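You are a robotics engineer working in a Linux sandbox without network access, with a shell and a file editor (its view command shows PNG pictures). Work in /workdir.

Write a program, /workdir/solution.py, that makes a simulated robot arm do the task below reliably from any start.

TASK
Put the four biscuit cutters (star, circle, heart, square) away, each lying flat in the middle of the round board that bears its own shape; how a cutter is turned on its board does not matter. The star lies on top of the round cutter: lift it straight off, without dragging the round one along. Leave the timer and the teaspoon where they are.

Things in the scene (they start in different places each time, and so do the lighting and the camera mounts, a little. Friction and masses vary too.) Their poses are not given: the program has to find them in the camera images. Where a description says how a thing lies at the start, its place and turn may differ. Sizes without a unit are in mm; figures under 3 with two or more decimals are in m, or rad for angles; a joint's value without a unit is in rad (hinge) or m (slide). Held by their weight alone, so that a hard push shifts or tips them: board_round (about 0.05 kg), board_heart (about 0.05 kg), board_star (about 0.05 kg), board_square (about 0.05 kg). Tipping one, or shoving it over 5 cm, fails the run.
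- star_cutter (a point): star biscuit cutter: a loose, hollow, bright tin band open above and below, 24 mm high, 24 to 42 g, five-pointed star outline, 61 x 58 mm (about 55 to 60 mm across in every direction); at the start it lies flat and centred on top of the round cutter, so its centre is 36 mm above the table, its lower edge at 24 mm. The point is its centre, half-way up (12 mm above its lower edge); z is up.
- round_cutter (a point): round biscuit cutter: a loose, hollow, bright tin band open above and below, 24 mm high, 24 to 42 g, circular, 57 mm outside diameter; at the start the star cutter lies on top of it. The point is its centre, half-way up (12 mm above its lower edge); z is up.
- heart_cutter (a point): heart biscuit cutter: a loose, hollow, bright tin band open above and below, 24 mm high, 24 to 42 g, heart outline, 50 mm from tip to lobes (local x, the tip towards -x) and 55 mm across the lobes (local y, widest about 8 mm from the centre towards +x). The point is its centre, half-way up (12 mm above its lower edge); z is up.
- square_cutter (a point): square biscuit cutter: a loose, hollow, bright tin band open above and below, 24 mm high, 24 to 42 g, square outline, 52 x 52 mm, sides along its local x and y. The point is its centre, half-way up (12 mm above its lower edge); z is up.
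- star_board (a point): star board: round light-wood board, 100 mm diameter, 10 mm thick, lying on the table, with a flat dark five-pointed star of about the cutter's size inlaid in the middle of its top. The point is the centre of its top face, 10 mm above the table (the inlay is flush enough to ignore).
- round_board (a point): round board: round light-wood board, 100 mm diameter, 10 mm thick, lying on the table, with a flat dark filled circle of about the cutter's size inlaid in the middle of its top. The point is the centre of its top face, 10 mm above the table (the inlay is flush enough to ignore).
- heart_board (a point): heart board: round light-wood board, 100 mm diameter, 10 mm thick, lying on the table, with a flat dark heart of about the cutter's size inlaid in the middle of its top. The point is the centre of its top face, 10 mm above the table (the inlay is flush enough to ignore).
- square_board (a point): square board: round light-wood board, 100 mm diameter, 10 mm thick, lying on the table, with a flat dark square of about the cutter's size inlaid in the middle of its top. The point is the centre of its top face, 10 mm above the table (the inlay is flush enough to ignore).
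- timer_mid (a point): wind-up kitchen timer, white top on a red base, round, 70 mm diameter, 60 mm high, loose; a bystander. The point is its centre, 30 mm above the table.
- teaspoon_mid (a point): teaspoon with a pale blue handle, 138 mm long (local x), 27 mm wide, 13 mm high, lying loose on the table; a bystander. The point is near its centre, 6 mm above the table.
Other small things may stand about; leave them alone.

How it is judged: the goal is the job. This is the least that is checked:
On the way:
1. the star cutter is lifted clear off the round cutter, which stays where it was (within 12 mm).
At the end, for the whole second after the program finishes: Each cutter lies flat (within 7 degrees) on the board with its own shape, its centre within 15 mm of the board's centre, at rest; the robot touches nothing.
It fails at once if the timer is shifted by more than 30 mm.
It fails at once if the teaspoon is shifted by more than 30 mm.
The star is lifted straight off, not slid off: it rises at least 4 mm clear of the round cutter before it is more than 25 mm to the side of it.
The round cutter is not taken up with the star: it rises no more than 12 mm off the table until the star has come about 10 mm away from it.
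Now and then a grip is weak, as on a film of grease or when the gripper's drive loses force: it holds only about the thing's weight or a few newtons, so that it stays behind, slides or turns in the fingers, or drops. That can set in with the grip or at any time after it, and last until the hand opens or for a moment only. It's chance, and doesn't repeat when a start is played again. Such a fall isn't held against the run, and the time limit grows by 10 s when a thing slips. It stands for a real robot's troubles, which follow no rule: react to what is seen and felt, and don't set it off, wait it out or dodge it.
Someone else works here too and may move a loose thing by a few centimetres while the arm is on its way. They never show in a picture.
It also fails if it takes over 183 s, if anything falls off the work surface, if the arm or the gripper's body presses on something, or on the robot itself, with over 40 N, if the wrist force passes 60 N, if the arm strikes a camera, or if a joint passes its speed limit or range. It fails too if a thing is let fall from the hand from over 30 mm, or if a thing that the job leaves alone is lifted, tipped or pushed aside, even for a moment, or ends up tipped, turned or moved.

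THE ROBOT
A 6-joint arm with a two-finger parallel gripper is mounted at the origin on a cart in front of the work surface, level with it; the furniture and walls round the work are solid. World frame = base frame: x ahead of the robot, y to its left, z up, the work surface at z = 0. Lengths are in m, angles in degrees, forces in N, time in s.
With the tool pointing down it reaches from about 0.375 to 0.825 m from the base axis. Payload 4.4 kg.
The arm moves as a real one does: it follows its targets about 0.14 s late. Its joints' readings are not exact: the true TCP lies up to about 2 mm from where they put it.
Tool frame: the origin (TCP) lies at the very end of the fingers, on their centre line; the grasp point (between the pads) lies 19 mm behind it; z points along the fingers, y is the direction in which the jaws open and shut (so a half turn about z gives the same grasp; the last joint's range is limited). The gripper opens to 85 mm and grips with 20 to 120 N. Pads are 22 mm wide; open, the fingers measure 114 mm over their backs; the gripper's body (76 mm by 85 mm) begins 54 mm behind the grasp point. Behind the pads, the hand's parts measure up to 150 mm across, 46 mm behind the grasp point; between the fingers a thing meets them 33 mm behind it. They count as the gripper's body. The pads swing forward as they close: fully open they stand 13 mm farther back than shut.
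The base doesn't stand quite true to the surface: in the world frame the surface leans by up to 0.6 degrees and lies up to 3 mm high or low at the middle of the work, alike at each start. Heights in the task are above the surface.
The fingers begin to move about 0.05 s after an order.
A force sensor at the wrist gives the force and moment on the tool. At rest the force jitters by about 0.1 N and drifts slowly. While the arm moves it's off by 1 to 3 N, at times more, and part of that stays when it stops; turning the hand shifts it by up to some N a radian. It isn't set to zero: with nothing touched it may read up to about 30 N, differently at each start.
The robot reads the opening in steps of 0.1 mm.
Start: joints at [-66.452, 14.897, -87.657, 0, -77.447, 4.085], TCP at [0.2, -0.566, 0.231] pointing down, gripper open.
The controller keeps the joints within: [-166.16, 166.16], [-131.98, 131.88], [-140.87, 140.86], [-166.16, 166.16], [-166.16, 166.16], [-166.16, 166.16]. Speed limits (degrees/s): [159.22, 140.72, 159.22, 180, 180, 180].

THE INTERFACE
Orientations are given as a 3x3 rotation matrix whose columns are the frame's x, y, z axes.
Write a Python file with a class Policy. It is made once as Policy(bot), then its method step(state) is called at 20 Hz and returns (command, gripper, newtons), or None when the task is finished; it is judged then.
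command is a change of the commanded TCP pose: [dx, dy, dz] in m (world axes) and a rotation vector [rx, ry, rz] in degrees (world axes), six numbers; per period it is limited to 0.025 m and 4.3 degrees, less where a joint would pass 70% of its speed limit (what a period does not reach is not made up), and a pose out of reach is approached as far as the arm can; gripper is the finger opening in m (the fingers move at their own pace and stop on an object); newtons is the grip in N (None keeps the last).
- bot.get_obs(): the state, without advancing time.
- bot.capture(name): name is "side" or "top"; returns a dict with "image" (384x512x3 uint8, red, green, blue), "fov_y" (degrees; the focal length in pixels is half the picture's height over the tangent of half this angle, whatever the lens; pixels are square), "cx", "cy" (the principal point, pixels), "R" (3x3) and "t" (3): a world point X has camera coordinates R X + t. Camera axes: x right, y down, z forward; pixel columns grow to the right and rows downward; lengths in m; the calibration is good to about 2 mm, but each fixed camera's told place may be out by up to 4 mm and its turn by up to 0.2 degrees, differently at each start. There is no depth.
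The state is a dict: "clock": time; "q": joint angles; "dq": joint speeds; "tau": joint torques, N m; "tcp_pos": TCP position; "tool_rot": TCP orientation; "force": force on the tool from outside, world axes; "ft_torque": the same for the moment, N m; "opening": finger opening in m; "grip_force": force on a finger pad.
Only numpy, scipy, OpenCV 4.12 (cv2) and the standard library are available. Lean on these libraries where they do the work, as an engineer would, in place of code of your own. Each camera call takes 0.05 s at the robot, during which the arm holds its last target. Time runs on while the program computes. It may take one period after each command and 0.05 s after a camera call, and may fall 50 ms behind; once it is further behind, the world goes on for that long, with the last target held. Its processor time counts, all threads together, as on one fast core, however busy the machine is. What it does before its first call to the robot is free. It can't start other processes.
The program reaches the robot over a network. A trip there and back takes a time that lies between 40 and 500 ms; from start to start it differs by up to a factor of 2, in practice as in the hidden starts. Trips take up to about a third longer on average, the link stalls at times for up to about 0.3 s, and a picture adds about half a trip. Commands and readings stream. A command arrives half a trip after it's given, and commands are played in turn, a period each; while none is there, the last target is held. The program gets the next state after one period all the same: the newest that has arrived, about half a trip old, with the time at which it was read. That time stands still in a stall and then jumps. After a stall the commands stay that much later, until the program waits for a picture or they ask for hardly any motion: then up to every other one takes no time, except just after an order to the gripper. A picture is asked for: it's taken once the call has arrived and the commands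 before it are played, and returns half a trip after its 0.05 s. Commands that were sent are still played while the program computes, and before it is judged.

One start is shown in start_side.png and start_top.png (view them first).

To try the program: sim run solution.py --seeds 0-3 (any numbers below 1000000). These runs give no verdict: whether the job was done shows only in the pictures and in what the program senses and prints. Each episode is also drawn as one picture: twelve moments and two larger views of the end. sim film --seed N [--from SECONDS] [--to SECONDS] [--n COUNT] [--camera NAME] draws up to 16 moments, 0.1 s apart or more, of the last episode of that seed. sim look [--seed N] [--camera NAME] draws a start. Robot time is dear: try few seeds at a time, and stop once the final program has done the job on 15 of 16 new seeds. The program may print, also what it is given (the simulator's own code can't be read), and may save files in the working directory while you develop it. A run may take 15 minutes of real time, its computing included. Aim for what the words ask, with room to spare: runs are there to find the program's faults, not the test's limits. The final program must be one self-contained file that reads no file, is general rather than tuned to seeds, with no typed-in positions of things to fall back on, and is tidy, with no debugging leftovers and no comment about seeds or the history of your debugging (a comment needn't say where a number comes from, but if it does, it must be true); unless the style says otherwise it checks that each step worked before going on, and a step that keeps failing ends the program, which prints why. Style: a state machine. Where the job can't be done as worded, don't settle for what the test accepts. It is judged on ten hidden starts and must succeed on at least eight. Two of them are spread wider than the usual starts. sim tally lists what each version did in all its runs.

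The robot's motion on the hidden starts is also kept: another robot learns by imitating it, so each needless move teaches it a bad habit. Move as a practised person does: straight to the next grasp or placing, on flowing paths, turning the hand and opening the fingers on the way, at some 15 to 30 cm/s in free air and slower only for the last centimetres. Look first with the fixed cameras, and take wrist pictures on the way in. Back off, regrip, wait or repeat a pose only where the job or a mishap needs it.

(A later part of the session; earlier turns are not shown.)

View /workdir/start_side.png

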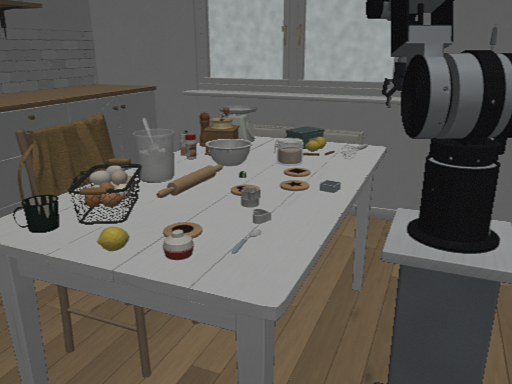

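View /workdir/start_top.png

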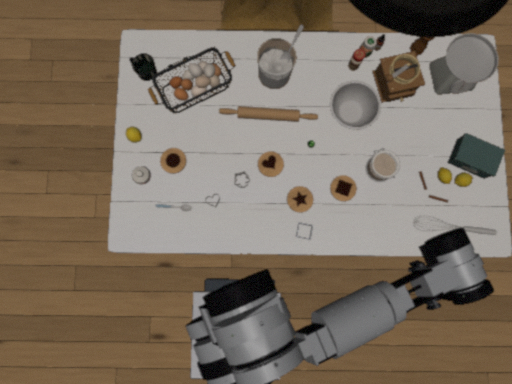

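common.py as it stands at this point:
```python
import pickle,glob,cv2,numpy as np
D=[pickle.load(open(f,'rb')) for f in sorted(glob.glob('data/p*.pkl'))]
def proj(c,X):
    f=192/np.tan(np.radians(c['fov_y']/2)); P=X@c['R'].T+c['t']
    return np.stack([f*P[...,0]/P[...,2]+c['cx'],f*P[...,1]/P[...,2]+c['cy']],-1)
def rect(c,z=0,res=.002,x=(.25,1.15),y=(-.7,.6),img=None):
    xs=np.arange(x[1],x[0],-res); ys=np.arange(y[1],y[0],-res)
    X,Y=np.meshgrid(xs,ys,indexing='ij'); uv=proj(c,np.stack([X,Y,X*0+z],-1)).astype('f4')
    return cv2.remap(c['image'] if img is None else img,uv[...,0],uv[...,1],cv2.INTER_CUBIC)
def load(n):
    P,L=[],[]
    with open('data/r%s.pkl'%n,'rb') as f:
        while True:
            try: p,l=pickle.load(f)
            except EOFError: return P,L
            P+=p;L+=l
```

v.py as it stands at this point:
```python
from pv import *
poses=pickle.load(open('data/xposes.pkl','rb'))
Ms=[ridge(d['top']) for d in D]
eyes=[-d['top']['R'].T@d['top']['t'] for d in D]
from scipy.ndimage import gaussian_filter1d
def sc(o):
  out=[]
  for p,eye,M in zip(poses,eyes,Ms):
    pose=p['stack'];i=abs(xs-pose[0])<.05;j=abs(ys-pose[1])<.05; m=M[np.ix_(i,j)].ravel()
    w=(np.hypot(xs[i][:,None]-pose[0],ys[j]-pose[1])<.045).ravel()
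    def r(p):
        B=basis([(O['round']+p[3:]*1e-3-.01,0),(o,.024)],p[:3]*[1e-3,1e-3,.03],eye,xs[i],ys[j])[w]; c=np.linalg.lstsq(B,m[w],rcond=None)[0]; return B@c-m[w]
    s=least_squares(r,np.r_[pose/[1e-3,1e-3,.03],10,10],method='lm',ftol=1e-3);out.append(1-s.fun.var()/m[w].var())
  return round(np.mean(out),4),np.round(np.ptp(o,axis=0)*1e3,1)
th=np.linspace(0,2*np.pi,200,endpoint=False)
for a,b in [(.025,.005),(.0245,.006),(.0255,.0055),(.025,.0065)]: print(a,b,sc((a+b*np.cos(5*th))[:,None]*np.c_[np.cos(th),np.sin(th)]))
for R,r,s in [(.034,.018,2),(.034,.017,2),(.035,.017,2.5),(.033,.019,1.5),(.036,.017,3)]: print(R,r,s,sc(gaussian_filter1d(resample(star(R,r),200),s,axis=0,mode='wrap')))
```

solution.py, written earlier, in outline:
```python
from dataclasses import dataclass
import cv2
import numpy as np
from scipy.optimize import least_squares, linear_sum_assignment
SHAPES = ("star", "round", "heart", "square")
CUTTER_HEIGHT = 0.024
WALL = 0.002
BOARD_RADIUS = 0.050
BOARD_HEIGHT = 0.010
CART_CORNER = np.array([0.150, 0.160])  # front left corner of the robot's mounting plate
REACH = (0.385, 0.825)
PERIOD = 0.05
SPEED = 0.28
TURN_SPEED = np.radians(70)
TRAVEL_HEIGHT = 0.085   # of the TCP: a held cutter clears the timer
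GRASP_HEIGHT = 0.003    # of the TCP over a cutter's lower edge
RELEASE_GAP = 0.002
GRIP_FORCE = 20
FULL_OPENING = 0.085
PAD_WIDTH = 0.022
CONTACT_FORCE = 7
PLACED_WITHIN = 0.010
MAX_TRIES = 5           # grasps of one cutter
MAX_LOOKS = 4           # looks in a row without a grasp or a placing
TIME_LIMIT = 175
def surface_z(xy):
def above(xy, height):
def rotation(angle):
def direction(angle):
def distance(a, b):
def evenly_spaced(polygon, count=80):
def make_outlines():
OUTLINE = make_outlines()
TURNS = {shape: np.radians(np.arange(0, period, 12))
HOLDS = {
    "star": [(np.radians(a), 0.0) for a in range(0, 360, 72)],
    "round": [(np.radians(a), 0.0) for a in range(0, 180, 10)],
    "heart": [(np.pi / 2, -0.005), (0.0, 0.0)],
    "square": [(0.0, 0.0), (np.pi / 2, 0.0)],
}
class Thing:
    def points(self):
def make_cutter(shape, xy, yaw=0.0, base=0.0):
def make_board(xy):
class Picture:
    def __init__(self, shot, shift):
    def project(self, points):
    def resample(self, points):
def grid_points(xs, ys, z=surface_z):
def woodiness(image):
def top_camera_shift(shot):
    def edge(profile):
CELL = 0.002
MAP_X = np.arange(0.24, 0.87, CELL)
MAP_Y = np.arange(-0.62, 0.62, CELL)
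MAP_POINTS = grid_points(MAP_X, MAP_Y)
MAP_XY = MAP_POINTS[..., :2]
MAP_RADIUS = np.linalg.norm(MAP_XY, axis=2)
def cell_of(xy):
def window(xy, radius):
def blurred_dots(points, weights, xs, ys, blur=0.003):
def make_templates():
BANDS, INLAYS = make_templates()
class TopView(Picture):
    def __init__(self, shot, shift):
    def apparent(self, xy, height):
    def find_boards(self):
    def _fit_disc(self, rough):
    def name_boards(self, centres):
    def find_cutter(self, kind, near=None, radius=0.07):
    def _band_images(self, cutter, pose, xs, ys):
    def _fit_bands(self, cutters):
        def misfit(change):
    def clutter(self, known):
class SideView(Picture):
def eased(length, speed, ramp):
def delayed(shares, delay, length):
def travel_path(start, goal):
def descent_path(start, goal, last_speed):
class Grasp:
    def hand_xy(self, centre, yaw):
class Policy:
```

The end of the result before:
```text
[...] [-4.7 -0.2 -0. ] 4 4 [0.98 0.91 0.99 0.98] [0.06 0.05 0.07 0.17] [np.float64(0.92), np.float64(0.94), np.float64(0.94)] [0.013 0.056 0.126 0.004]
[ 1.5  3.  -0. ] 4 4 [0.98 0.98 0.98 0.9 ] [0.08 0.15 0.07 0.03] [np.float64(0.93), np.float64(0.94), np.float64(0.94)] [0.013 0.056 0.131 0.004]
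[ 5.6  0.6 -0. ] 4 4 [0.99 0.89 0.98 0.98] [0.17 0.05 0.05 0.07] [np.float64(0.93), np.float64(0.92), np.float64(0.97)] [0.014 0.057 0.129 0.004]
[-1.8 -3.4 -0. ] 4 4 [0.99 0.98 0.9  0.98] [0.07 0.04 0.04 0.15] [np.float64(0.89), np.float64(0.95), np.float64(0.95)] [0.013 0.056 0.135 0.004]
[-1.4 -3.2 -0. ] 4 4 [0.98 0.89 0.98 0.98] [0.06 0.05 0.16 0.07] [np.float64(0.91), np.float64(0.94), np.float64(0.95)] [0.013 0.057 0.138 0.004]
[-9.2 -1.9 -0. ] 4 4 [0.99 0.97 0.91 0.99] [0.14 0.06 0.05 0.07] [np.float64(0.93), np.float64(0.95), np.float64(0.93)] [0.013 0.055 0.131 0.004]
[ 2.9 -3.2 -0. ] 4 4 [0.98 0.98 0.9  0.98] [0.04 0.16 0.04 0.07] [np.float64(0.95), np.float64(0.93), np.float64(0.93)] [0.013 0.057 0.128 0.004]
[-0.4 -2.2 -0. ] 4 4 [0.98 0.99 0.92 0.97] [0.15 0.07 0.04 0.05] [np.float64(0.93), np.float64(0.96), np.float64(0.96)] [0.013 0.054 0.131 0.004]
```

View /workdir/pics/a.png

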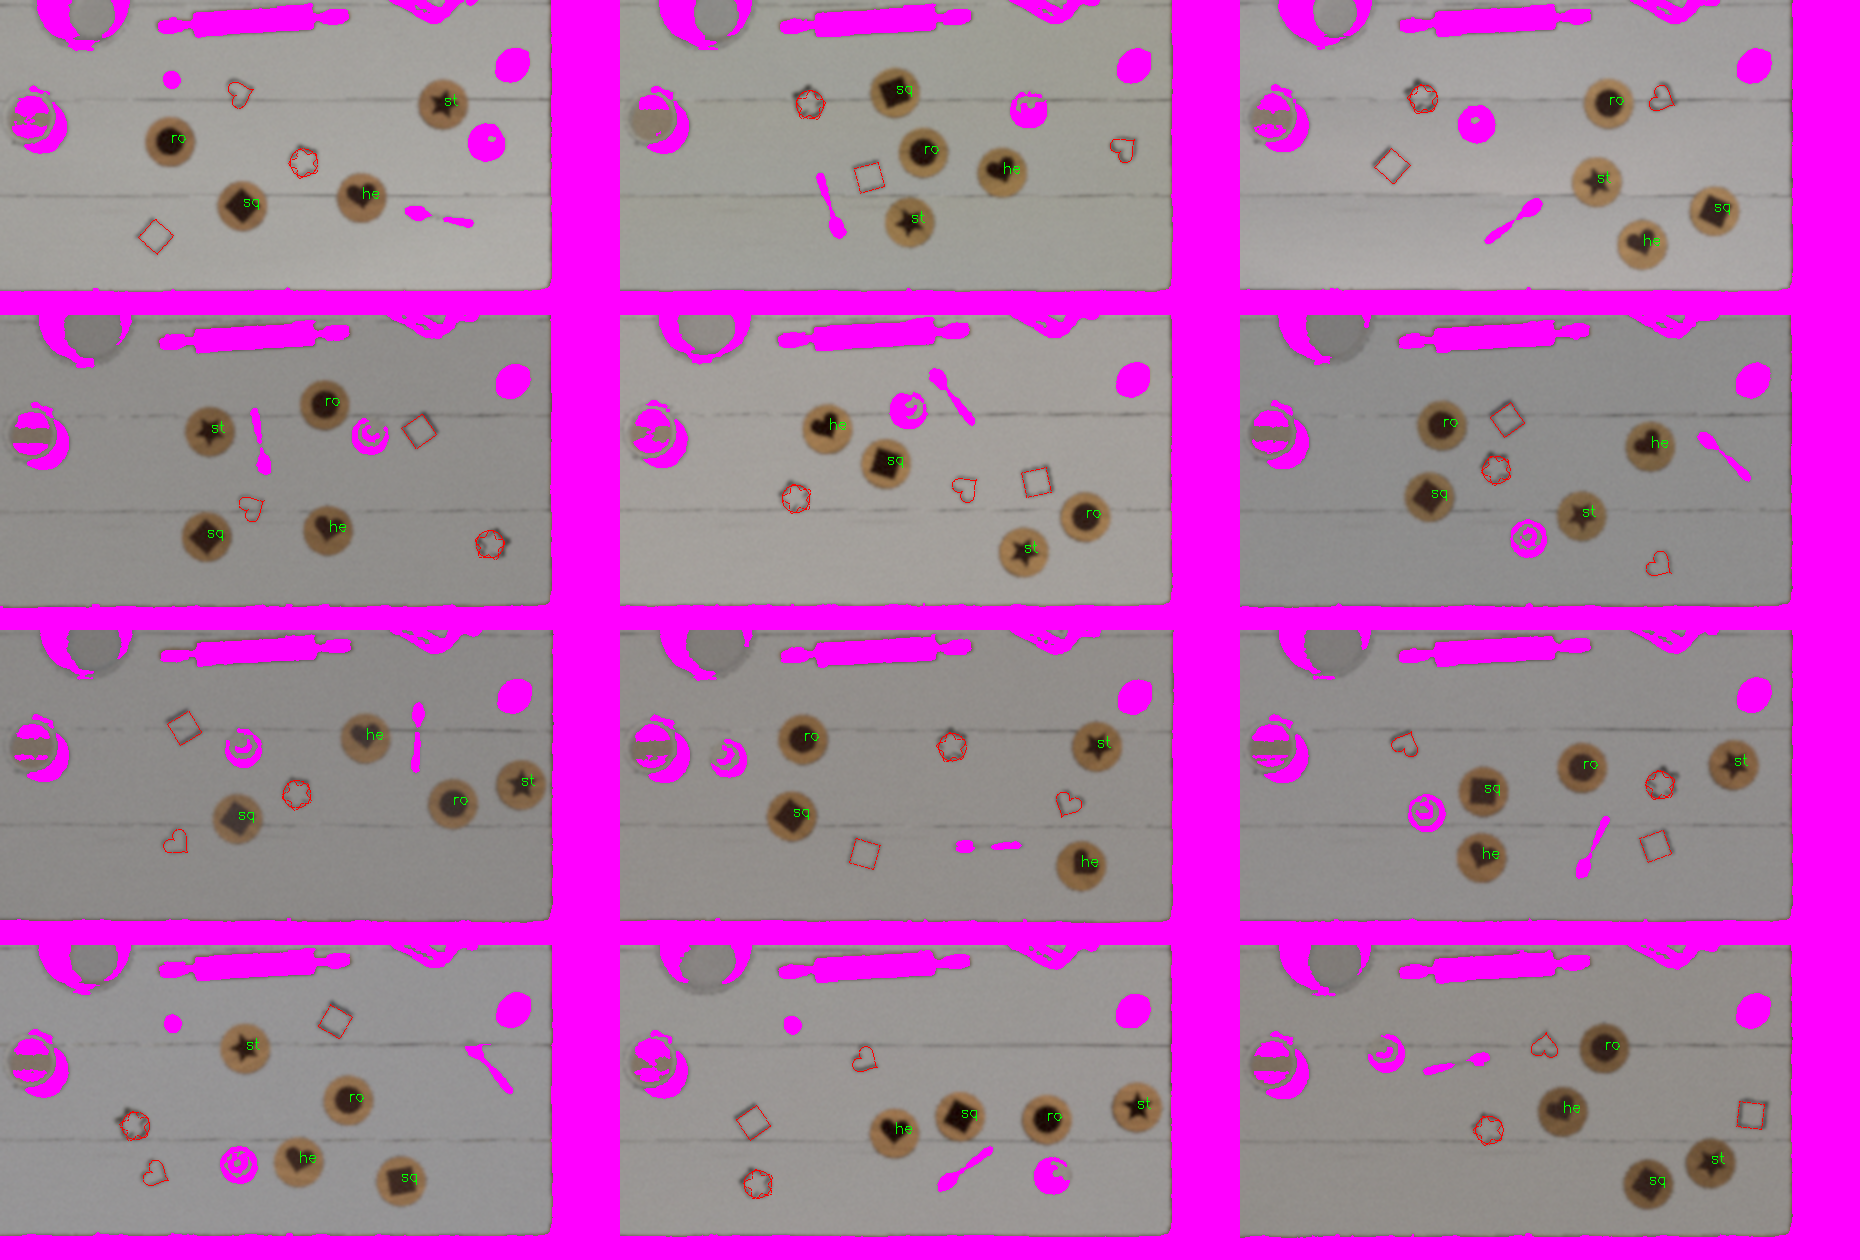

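```bash
cd /workdir; cat solution.py devtail.py > dev.py; time sim run dev.py --seeds 0-5
```

```text
seed 0: ran (31.73 s, 0.4 s of it while the program computed)
  peaks (forces smoothed over 0.04 s; joint_speed as a share of its limit): {'wrist_N': 17.84, 'joint_speed': 0.27}
  printed:
    log data/r15076.pkl
    square 3.7 width 0.052 0.051606 20.321575105190277
       release 0.051484 21.14136904478073
    star 9.2 width 0.0574 0.055998 20.79849805111394
       release 0.055876 20.89409203653304
    round 15.9 width 0.057 0.055632 20.087741833704058
       release 0.05551 21.564948721497785
    heart 21.9 width 0.0501 0.048434 19.672838687110925
       release 0.048434 20.486355324683245
seed 1: ran (32.76 s, 0.41 s of it while the program computed)
  peaks (forces smoothed over 0.04 s; joint_speed as a share of its limit): {'wrist_N': 18.29, 'joint_speed': 0.32}
  printed:
    log data/r22065.pkl
    square 4.5 width 0.052 0.051606 20.268341302871704
       release 0.0 0.0
    star 10.1 width 0.0574 0.056364 21.05376522566985
       release 0.056242 21.257000011883065
    round 16.8 width 0.057 0.055876 19.441247687791474
       release 0.055754 21.372061331639998
    heart 23.5 width 0.0501 0.048434 19.766906038712477
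       release 0.048312 20.547506701987004
seed 2: ran (33.96 s, 0.42 s of it while the program computed)
  peaks (forces smoothed over 0.04 s; joint_speed as a share of its limit): {'wrist_N': 22.43, 'joint_speed': 0.4}; upsets: ['board_star was moved 19 mm at 5.7 s']
  printed:
    log data/r9623.pkl
    star 3.9 width 0.0574 0.056119999999999996 21.926629175177368
       release 0.056119999999999996 20.301394626876572
    square 10.4 width 0.052 0.051606 20.759035348892212
       release 0.051606 21.20426058769226
    heart 16.4 width 0.0554 0.054412 21.00209165702836
       release 0.0 0.0
    round 22.7 width 0.057 0.055754 19.49101230246015
       release 0.055632 21.51268993042322
seed 3: ran (35.77 s, 0.4 s of it while the program computed)
  peaks (forces smoothed over 0.04 s; joint_speed as a share of its limit): {'wrist_N': 15.1, 'joint_speed': 0.35}; upsets: ['board_star was moved 25 mm at 5.2 s']
  printed:
    log data/r18273.pkl
    square 3.9 width 0.052 0.051606 21.72500967979431
       release 0.051606 21.14138424396515
    heart 11.6 width 0.0554 0.054412 21.38679008872714
       release 0.054412 21.308914748369716
    star 18.8 width 0.0574 0.056852 10.182477982280034
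       release 0.0549 23.760546123376116
    round 26.0 width 0.057 0.055754 19.741743936901912
       release 0.055632 21.42504679519334
seed 4: ran (36.68 s, 0.43 s of it while the program computed)
  peaks (forces smoothed over 0.04 s; joint_speed as a share of its limit): {'wrist_N': 19.49, 'joint_speed': 0.34}
  printed:
    log data/r16097.pkl
    heart 4.3 width 0.0501 0.048434 19.756071806208894
       release 0.048312 20.57150055470288
    square 10.4 width 0.052 0.051606 23.429154753684998
       release 0.051606 21.291861534118652
    star 18.3 width 0.0574 0.056364 21.381738955242326
       release 0.056364 21.3584549434745
    round 26.9 width 0.057 0.055754 19.292512462707236
       release 0.055632 21.52877562912181
seed 5: ran (29.51 s, 0.45 s of it while the program computed)
  peaks (forces smoothed over 0.04 s; joint_speed as a share of its limit): {'wrist_N': 42.63, 'joint_speed': 0.28}
  printed:
    log data/r18168.pkl
    star 4.3 width 0.0574 0.056119999999999996 21.880726828530896
       release 0.055998 20.593141578283394
    heart 9.8 width 0.0501 0.048434 19.54776039759281
       release 0.048312 20.571480277398564
    square 15.9 width 0.052 0.051606 23.13727855682373
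       release 0.051484 21.29018247127533
    round 21.6 width 0.057 0.055876 19.56456266809255
       release 0.055754 21.535632400482427
seed 0 drawn, picture: /workdir/pics/film_25_0.png
seed 1 drawn, picture: /workdir/pics/film_25_1.png
seed 2 drawn, picture: /workdir/pics/film_25_2.png
seed 3 drawn, picture: /workdir/pics/film_25_3.png
seed 4 drawn, picture: /workdir/pics/film_25_4.png
seed 5 drawn, picture: /workdir/pics/film_25_5.png
6 run

real	1m46.021s
user	0m0.026s
sys	0m0.000s
```

```bash
cd /workdir; cat > v.py <<'E'
from common import *
import solution as S
ims=[]
for n in (15076,22065,9623,18273,16097,18168):
    P,L=load(n); sh=S.top_camera_shift(P[0][2])
    ims.append(np.hstack([np.clip(S.TopView(P[k][2],sh).map,0,255).astype('u1')[250:20:-1,560:90:-1,::-1] for k in (0,-1)]))
    print(n)
    for a,b in zip(L,L[1:]):
        if abs(a[0]['grip_force']-b[0]['grip_force'])>6 and b[2]==0 and a[0]['grip_force']>b[0]['grip_force']: print(' gf',b[0]['clock'],a[0]['grip_force'],b[0]['grip_force'],b[0]['opening'],b[0]['tcp_pos'])
        if np.linalg.norm(a[0]['force']-b[0]['force'])>5: print(' F',round(b[0]['clock'],2),np.round(b[0]['force']-L[0][0]['force'],1),b[0]['opening'],b[2],np.round(b[0]['tcp_pos'],4),np.round(b[1],4))
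cv2.imwrite('pics/a.png',cv2.resize(np.vstack([np.hstack(ims[k:k+2]) for k in (0,2,4)]),None,fx=1,fy=1))
E
python3 v.py
```

View /workdir/pics/a.png

View /workdir/pics/film_25_2.png

```text
15076
 F 3.71 [ 0.6 -0.6 14. ] 0.051606 0 [ 0.3965 -0.3098  0.0064] [ 0.3955 -0.3088  0.0047 -0.8435]
 F 4.06 [-0.1  0.1 -1.1] 0.051484 0 [ 0.3964 -0.3096  0.0066] [ 0.3956 -0.3085  0.0538 -0.8435]
 F 15.89 [-2.  -0.2 16.2] 0.055632 0 [ 0.5447 -0.0134  0.0046] [ 0.5436 -0.0134  0.0032 -0.6492]
 F 16.25 [ 0.3  0.2 -1.3] 0.05551 0 [ 0.5446 -0.0134  0.0049] [ 0.5437 -0.0136  0.0535 -0.6492]
 F 21.93 [-1.   0.4 13.6] 0.048434 0 [ 0.6828 -0.1369  0.0044] [ 0.6819 -0.1368  0.0035 -0.3041]
 F 22.27 [-1.1  0.4 -1. ] 0.048434 0 [ 0.6829 -0.1369  0.0048] [ 0.6818 -0.1366  0.0527 -0.3041]
22065
 F 4.42 [ 1.5 -0.4  5.9] 0.05185 0 [ 0.5149 -0.1225  0.0054] [ 0.5136 -0.1221  0.0032 -1.8328]
 F 4.47 [-0.1 -2.  17.2] 0.051606 0 [ 0.515  -0.1225  0.0054] [ 0.5136 -0.1221  0.0037 -1.8328]
 F 4.62 [-0.7  0.4  1.1] 0.051484 0 [ 0.5149 -0.1224  0.0053] [ 0.5136 -0.1221  0.0173 -1.8328]
 gf 4.675 23.83970081806183 16.617437303066254 0.051727999999999996 [ 0.51493126 -0.12240866  0.00535556]
 gf 4.725 16.617437303066254 4.068031311035156 0.05185 [ 0.51494963 -0.12241726  0.00536266]
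 F 10.07 [-0.   0.3  8.3] 0.056364 0 [ 0.6546 -0.2385  0.0267] [ 0.6548 -0.2386  0.028  -2.1266]
 F 10.38 [-0.4  0.1 -0.7] 0.056242 0 [ 0.6548 -0.2386  0.0273] [ 0.6546 -0.2384  0.0701 -2.1266]
 F 16.82 [-1.   0.6 18.4] 0.055876 0 [ 0.6605 -0.2411  0.0043] [ 0.6601 -0.2407  0.004  -2.0827]
 F 17.17 [-0.8  0.5 -0.8] 0.055754 0 [ 0.6607 -0.2412  0.0049] [ 0.66   -0.2405  0.0531 -2.0827]
 F 23.54 [-0.   0.3 14.7] 0.048434 0 [0.5744 0.3896 0.0021] [ 0.5739  0.3897  0.0013 -0.6823]
 F 23.89 [ 0.2  0.3 -1.3] 0.048312 0 [0.5746 0.3898 0.0026] [ 0.5738  0.3894  0.0516 -0.6823]
9623
 F 3.88 [-2.1  0.3  7.1] 0.056119999999999996 0 [ 0.4982 -0.2675  0.0271] [ 0.4987 -0.2674  0.0284 -1.1935]
 F 3.92 [ 0.  -0.   0.2] 0.056119999999999996 0 [ 0.4984 -0.2676  0.0275] [ 0.4987 -0.2674  0.0305 -1.1935]
 F 10.38 [-5.1 -0.8 26.2] 0.051606 0 [0.5335 0.2115 0.0017] [ 0.5338  0.212   0.0022 -1.7834]
 F 10.43 [ 0.2  0.2 23.4] 0.051606 0 [0.5336 0.2115 0.0017] [ 0.5338  0.212   0.0043 -1.7834]
 F 10.72 [ 0.7  0.3 14.3] 0.051606 0 [0.5336 0.2115 0.0018] [ 0.5339  0.2117  0.0526 -1.7834]
 F 10.78 [ 0.9  0.1 -0.7] 0.051606 0 [0.5335 0.2115 0.0027] [ 0.534   0.2105  0.0618 -1.7834]
 F 16.43 [-1.1 -0.3 15.7] 0.054412 0 [0.5204 0.0677 0.0045] [ 0.5194  0.0675  0.0028 -2.2598]
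 F 16.58 [2.1 0.3 0.3] 0.05429 0 [0.5204 0.0678 0.0045] [ 0.5194  0.0675  0.0167 -2.2598]
 gf 16.6833 22.00902021402726 7.2309196139713094 0.0549 [0.52037462 0.06774387 0.00441184]
 gf 16.9917 6.145501922512722 0.0 0.051362 [0.51288331 0.06613725 0.02883549]
 F 22.73 [-0.9  0.4 20. ] 0.055754 0 [ 0.5023 -0.2696  0.0058] [ 0.5015 -0.2689  0.0044 -2.251 ]
 F 23.08 [ 0.6 -0.7 -1.3] 0.055632 0 [ 0.5019 -0.2694  0.0066] [ 0.5015 -0.2686  0.0585 -2.251 ]
18273
 F 3.93 [ 1.5 -0.4 11.8] 0.051606 0 [ 0.537  -0.3166  0.0051] [ 0.5364 -0.316   0.0046 -0.8423]
 F 4.24 [-0.5  0.4 -1.8] 0.051606 0 [ 0.537  -0.3166  0.0053] [ 0.5364 -0.316   0.0486 -0.8423]
 F 11.57 [-0.2  0.6 12.2] 0.054412 0 [0.6718 0.2194 0.0021] [ 0.6717  0.2191  0.0019 -1.1568]
 F 11.87 [-0.4  0.1  1. ] 0.054412 0 [0.672  0.219  0.0022] [ 0.6717  0.2191  0.0427 -1.1568]
 F 18.75 [-1.1  0.1  4.4] 0.056852 0 [ 0.6656 -0.2563  0.0255] [ 0.6666 -0.2564  0.0281 -1.0985]
 F 18.8 [-0.3  0.1 -0.9] 0.056364 0 [ 0.6657 -0.2564  0.0258] [ 0.6666 -0.2564  0.0302 -1.0985]
 F 26.0 [ 1.3  3.  14.1] 0.055754 0 [ 0.6716 -0.254   0.0044] [ 0.6713 -0.2536  0.004  -1.1288]
 F 26.3 [-0.1  1.   2.8] 0.055632 0 [ 0.6716 -0.2541  0.0045] [ 0.6713 -0.2536  0.0437 -1.1288]
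16097
 F 4.27 [-0.5 -0.9 16.3] 0.048434 0 [ 0.4867 -0.1144  0.0054] [ 0.4853 -0.1135  0.0037 -0.5127]
 F 4.77 [ 1.5 -0.9 -0.4] 0.048312 0 [ 0.4862 -0.1143  0.0062] [ 0.4825 -0.1044  0.0775 -0.5127]
 F 10.43 [ 1.9  1.5 17.4] 0.051606 0 [0.6364 0.2175 0.0023] [0.636  0.2176 0.002  0.9747]
 F 10.68 [2.3 0.8 7.7] 0.051606 0 [0.6363 0.2175 0.0024] [0.636  0.2176 0.0342 0.9747]
 F 10.72 [ 0.2 -0.1 -0.8] 0.051606 0 [0.6366 0.2177 0.0029] [0.636  0.2176 0.0436 0.9747]
 F 26.85 [-0.5 -0.4 18.4] 0.055754 0 [0.4114 0.3596 0.0035] [0.4105 0.3589 0.0017 0.9915]
 F 27.15 [0.7 0.5 3.8] 0.055754 0 [0.4114 0.3596 0.0037] [0.4105 0.3589 0.0427 0.9915]
 F 27.2 [ 1.4  1.3 -1.4] 0.055632 0 [0.4104 0.3585 0.0051] [0.4107 0.3587 0.052  0.9915]
18168
 F 4.32 [-1.4 -1.1 10.3] 0.056119999999999996 0 [ 0.5588 -0.1104  0.0283] [ 0.5578 -0.1098  0.0276 -0.1192]
 F 4.62 [-0.  -0.2  0.3] 0.056119999999999996 0 [ 0.5589 -0.1104  0.0286] [ 0.5577 -0.1096  0.0696 -0.1192]
 F 9.8 [ 0.3 -2.3 15.7] 0.048434 0 [0.3672 0.2217 0.0039] [0.3662 0.2213 0.0024 0.6048]
 F 10.11 [ 1.1  0.2 -0.7] 0.048312 0 [0.367  0.2216 0.0042] [0.3662 0.2213 0.0428 0.6048]
 F 15.94 [-1.9  0.5 43.6] 0.051606 0 [ 0.6602 -0.0869  0.006 ] [ 0.6584 -0.0859  0.0033  0.9585]
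 F 16.28 [ 1.3 -0.4 30.9] 0.051606 0 [ 0.6602 -0.0869  0.006 ] [ 0.6582 -0.0861  0.0535  0.9585]
 F 16.33 [ 0.6 -1.1 -1.2] 0.051484 0 [ 0.6596 -0.0868  0.0067] [ 0.6574 -0.087   0.0627  0.9585]
 F 21.64 [-1.1 -0.4 17.8] 0.055876 0 [ 0.5601 -0.1086  0.0053] [ 0.5588 -0.1083  0.0036  0.9971]
 F 21.94 [ 0.1 -1.   5.1] 0.055876 0 [ 0.5601 -0.1086  0.0055] [ 0.5588 -0.1083  0.0442  0.9971]
 F 21.99 [ 0.6 -1.1 -0.6] 0.055754 0 [ 0.5587 -0.1084  0.0068] [ 0.559  -0.1085  0.0534  0.9971]
```

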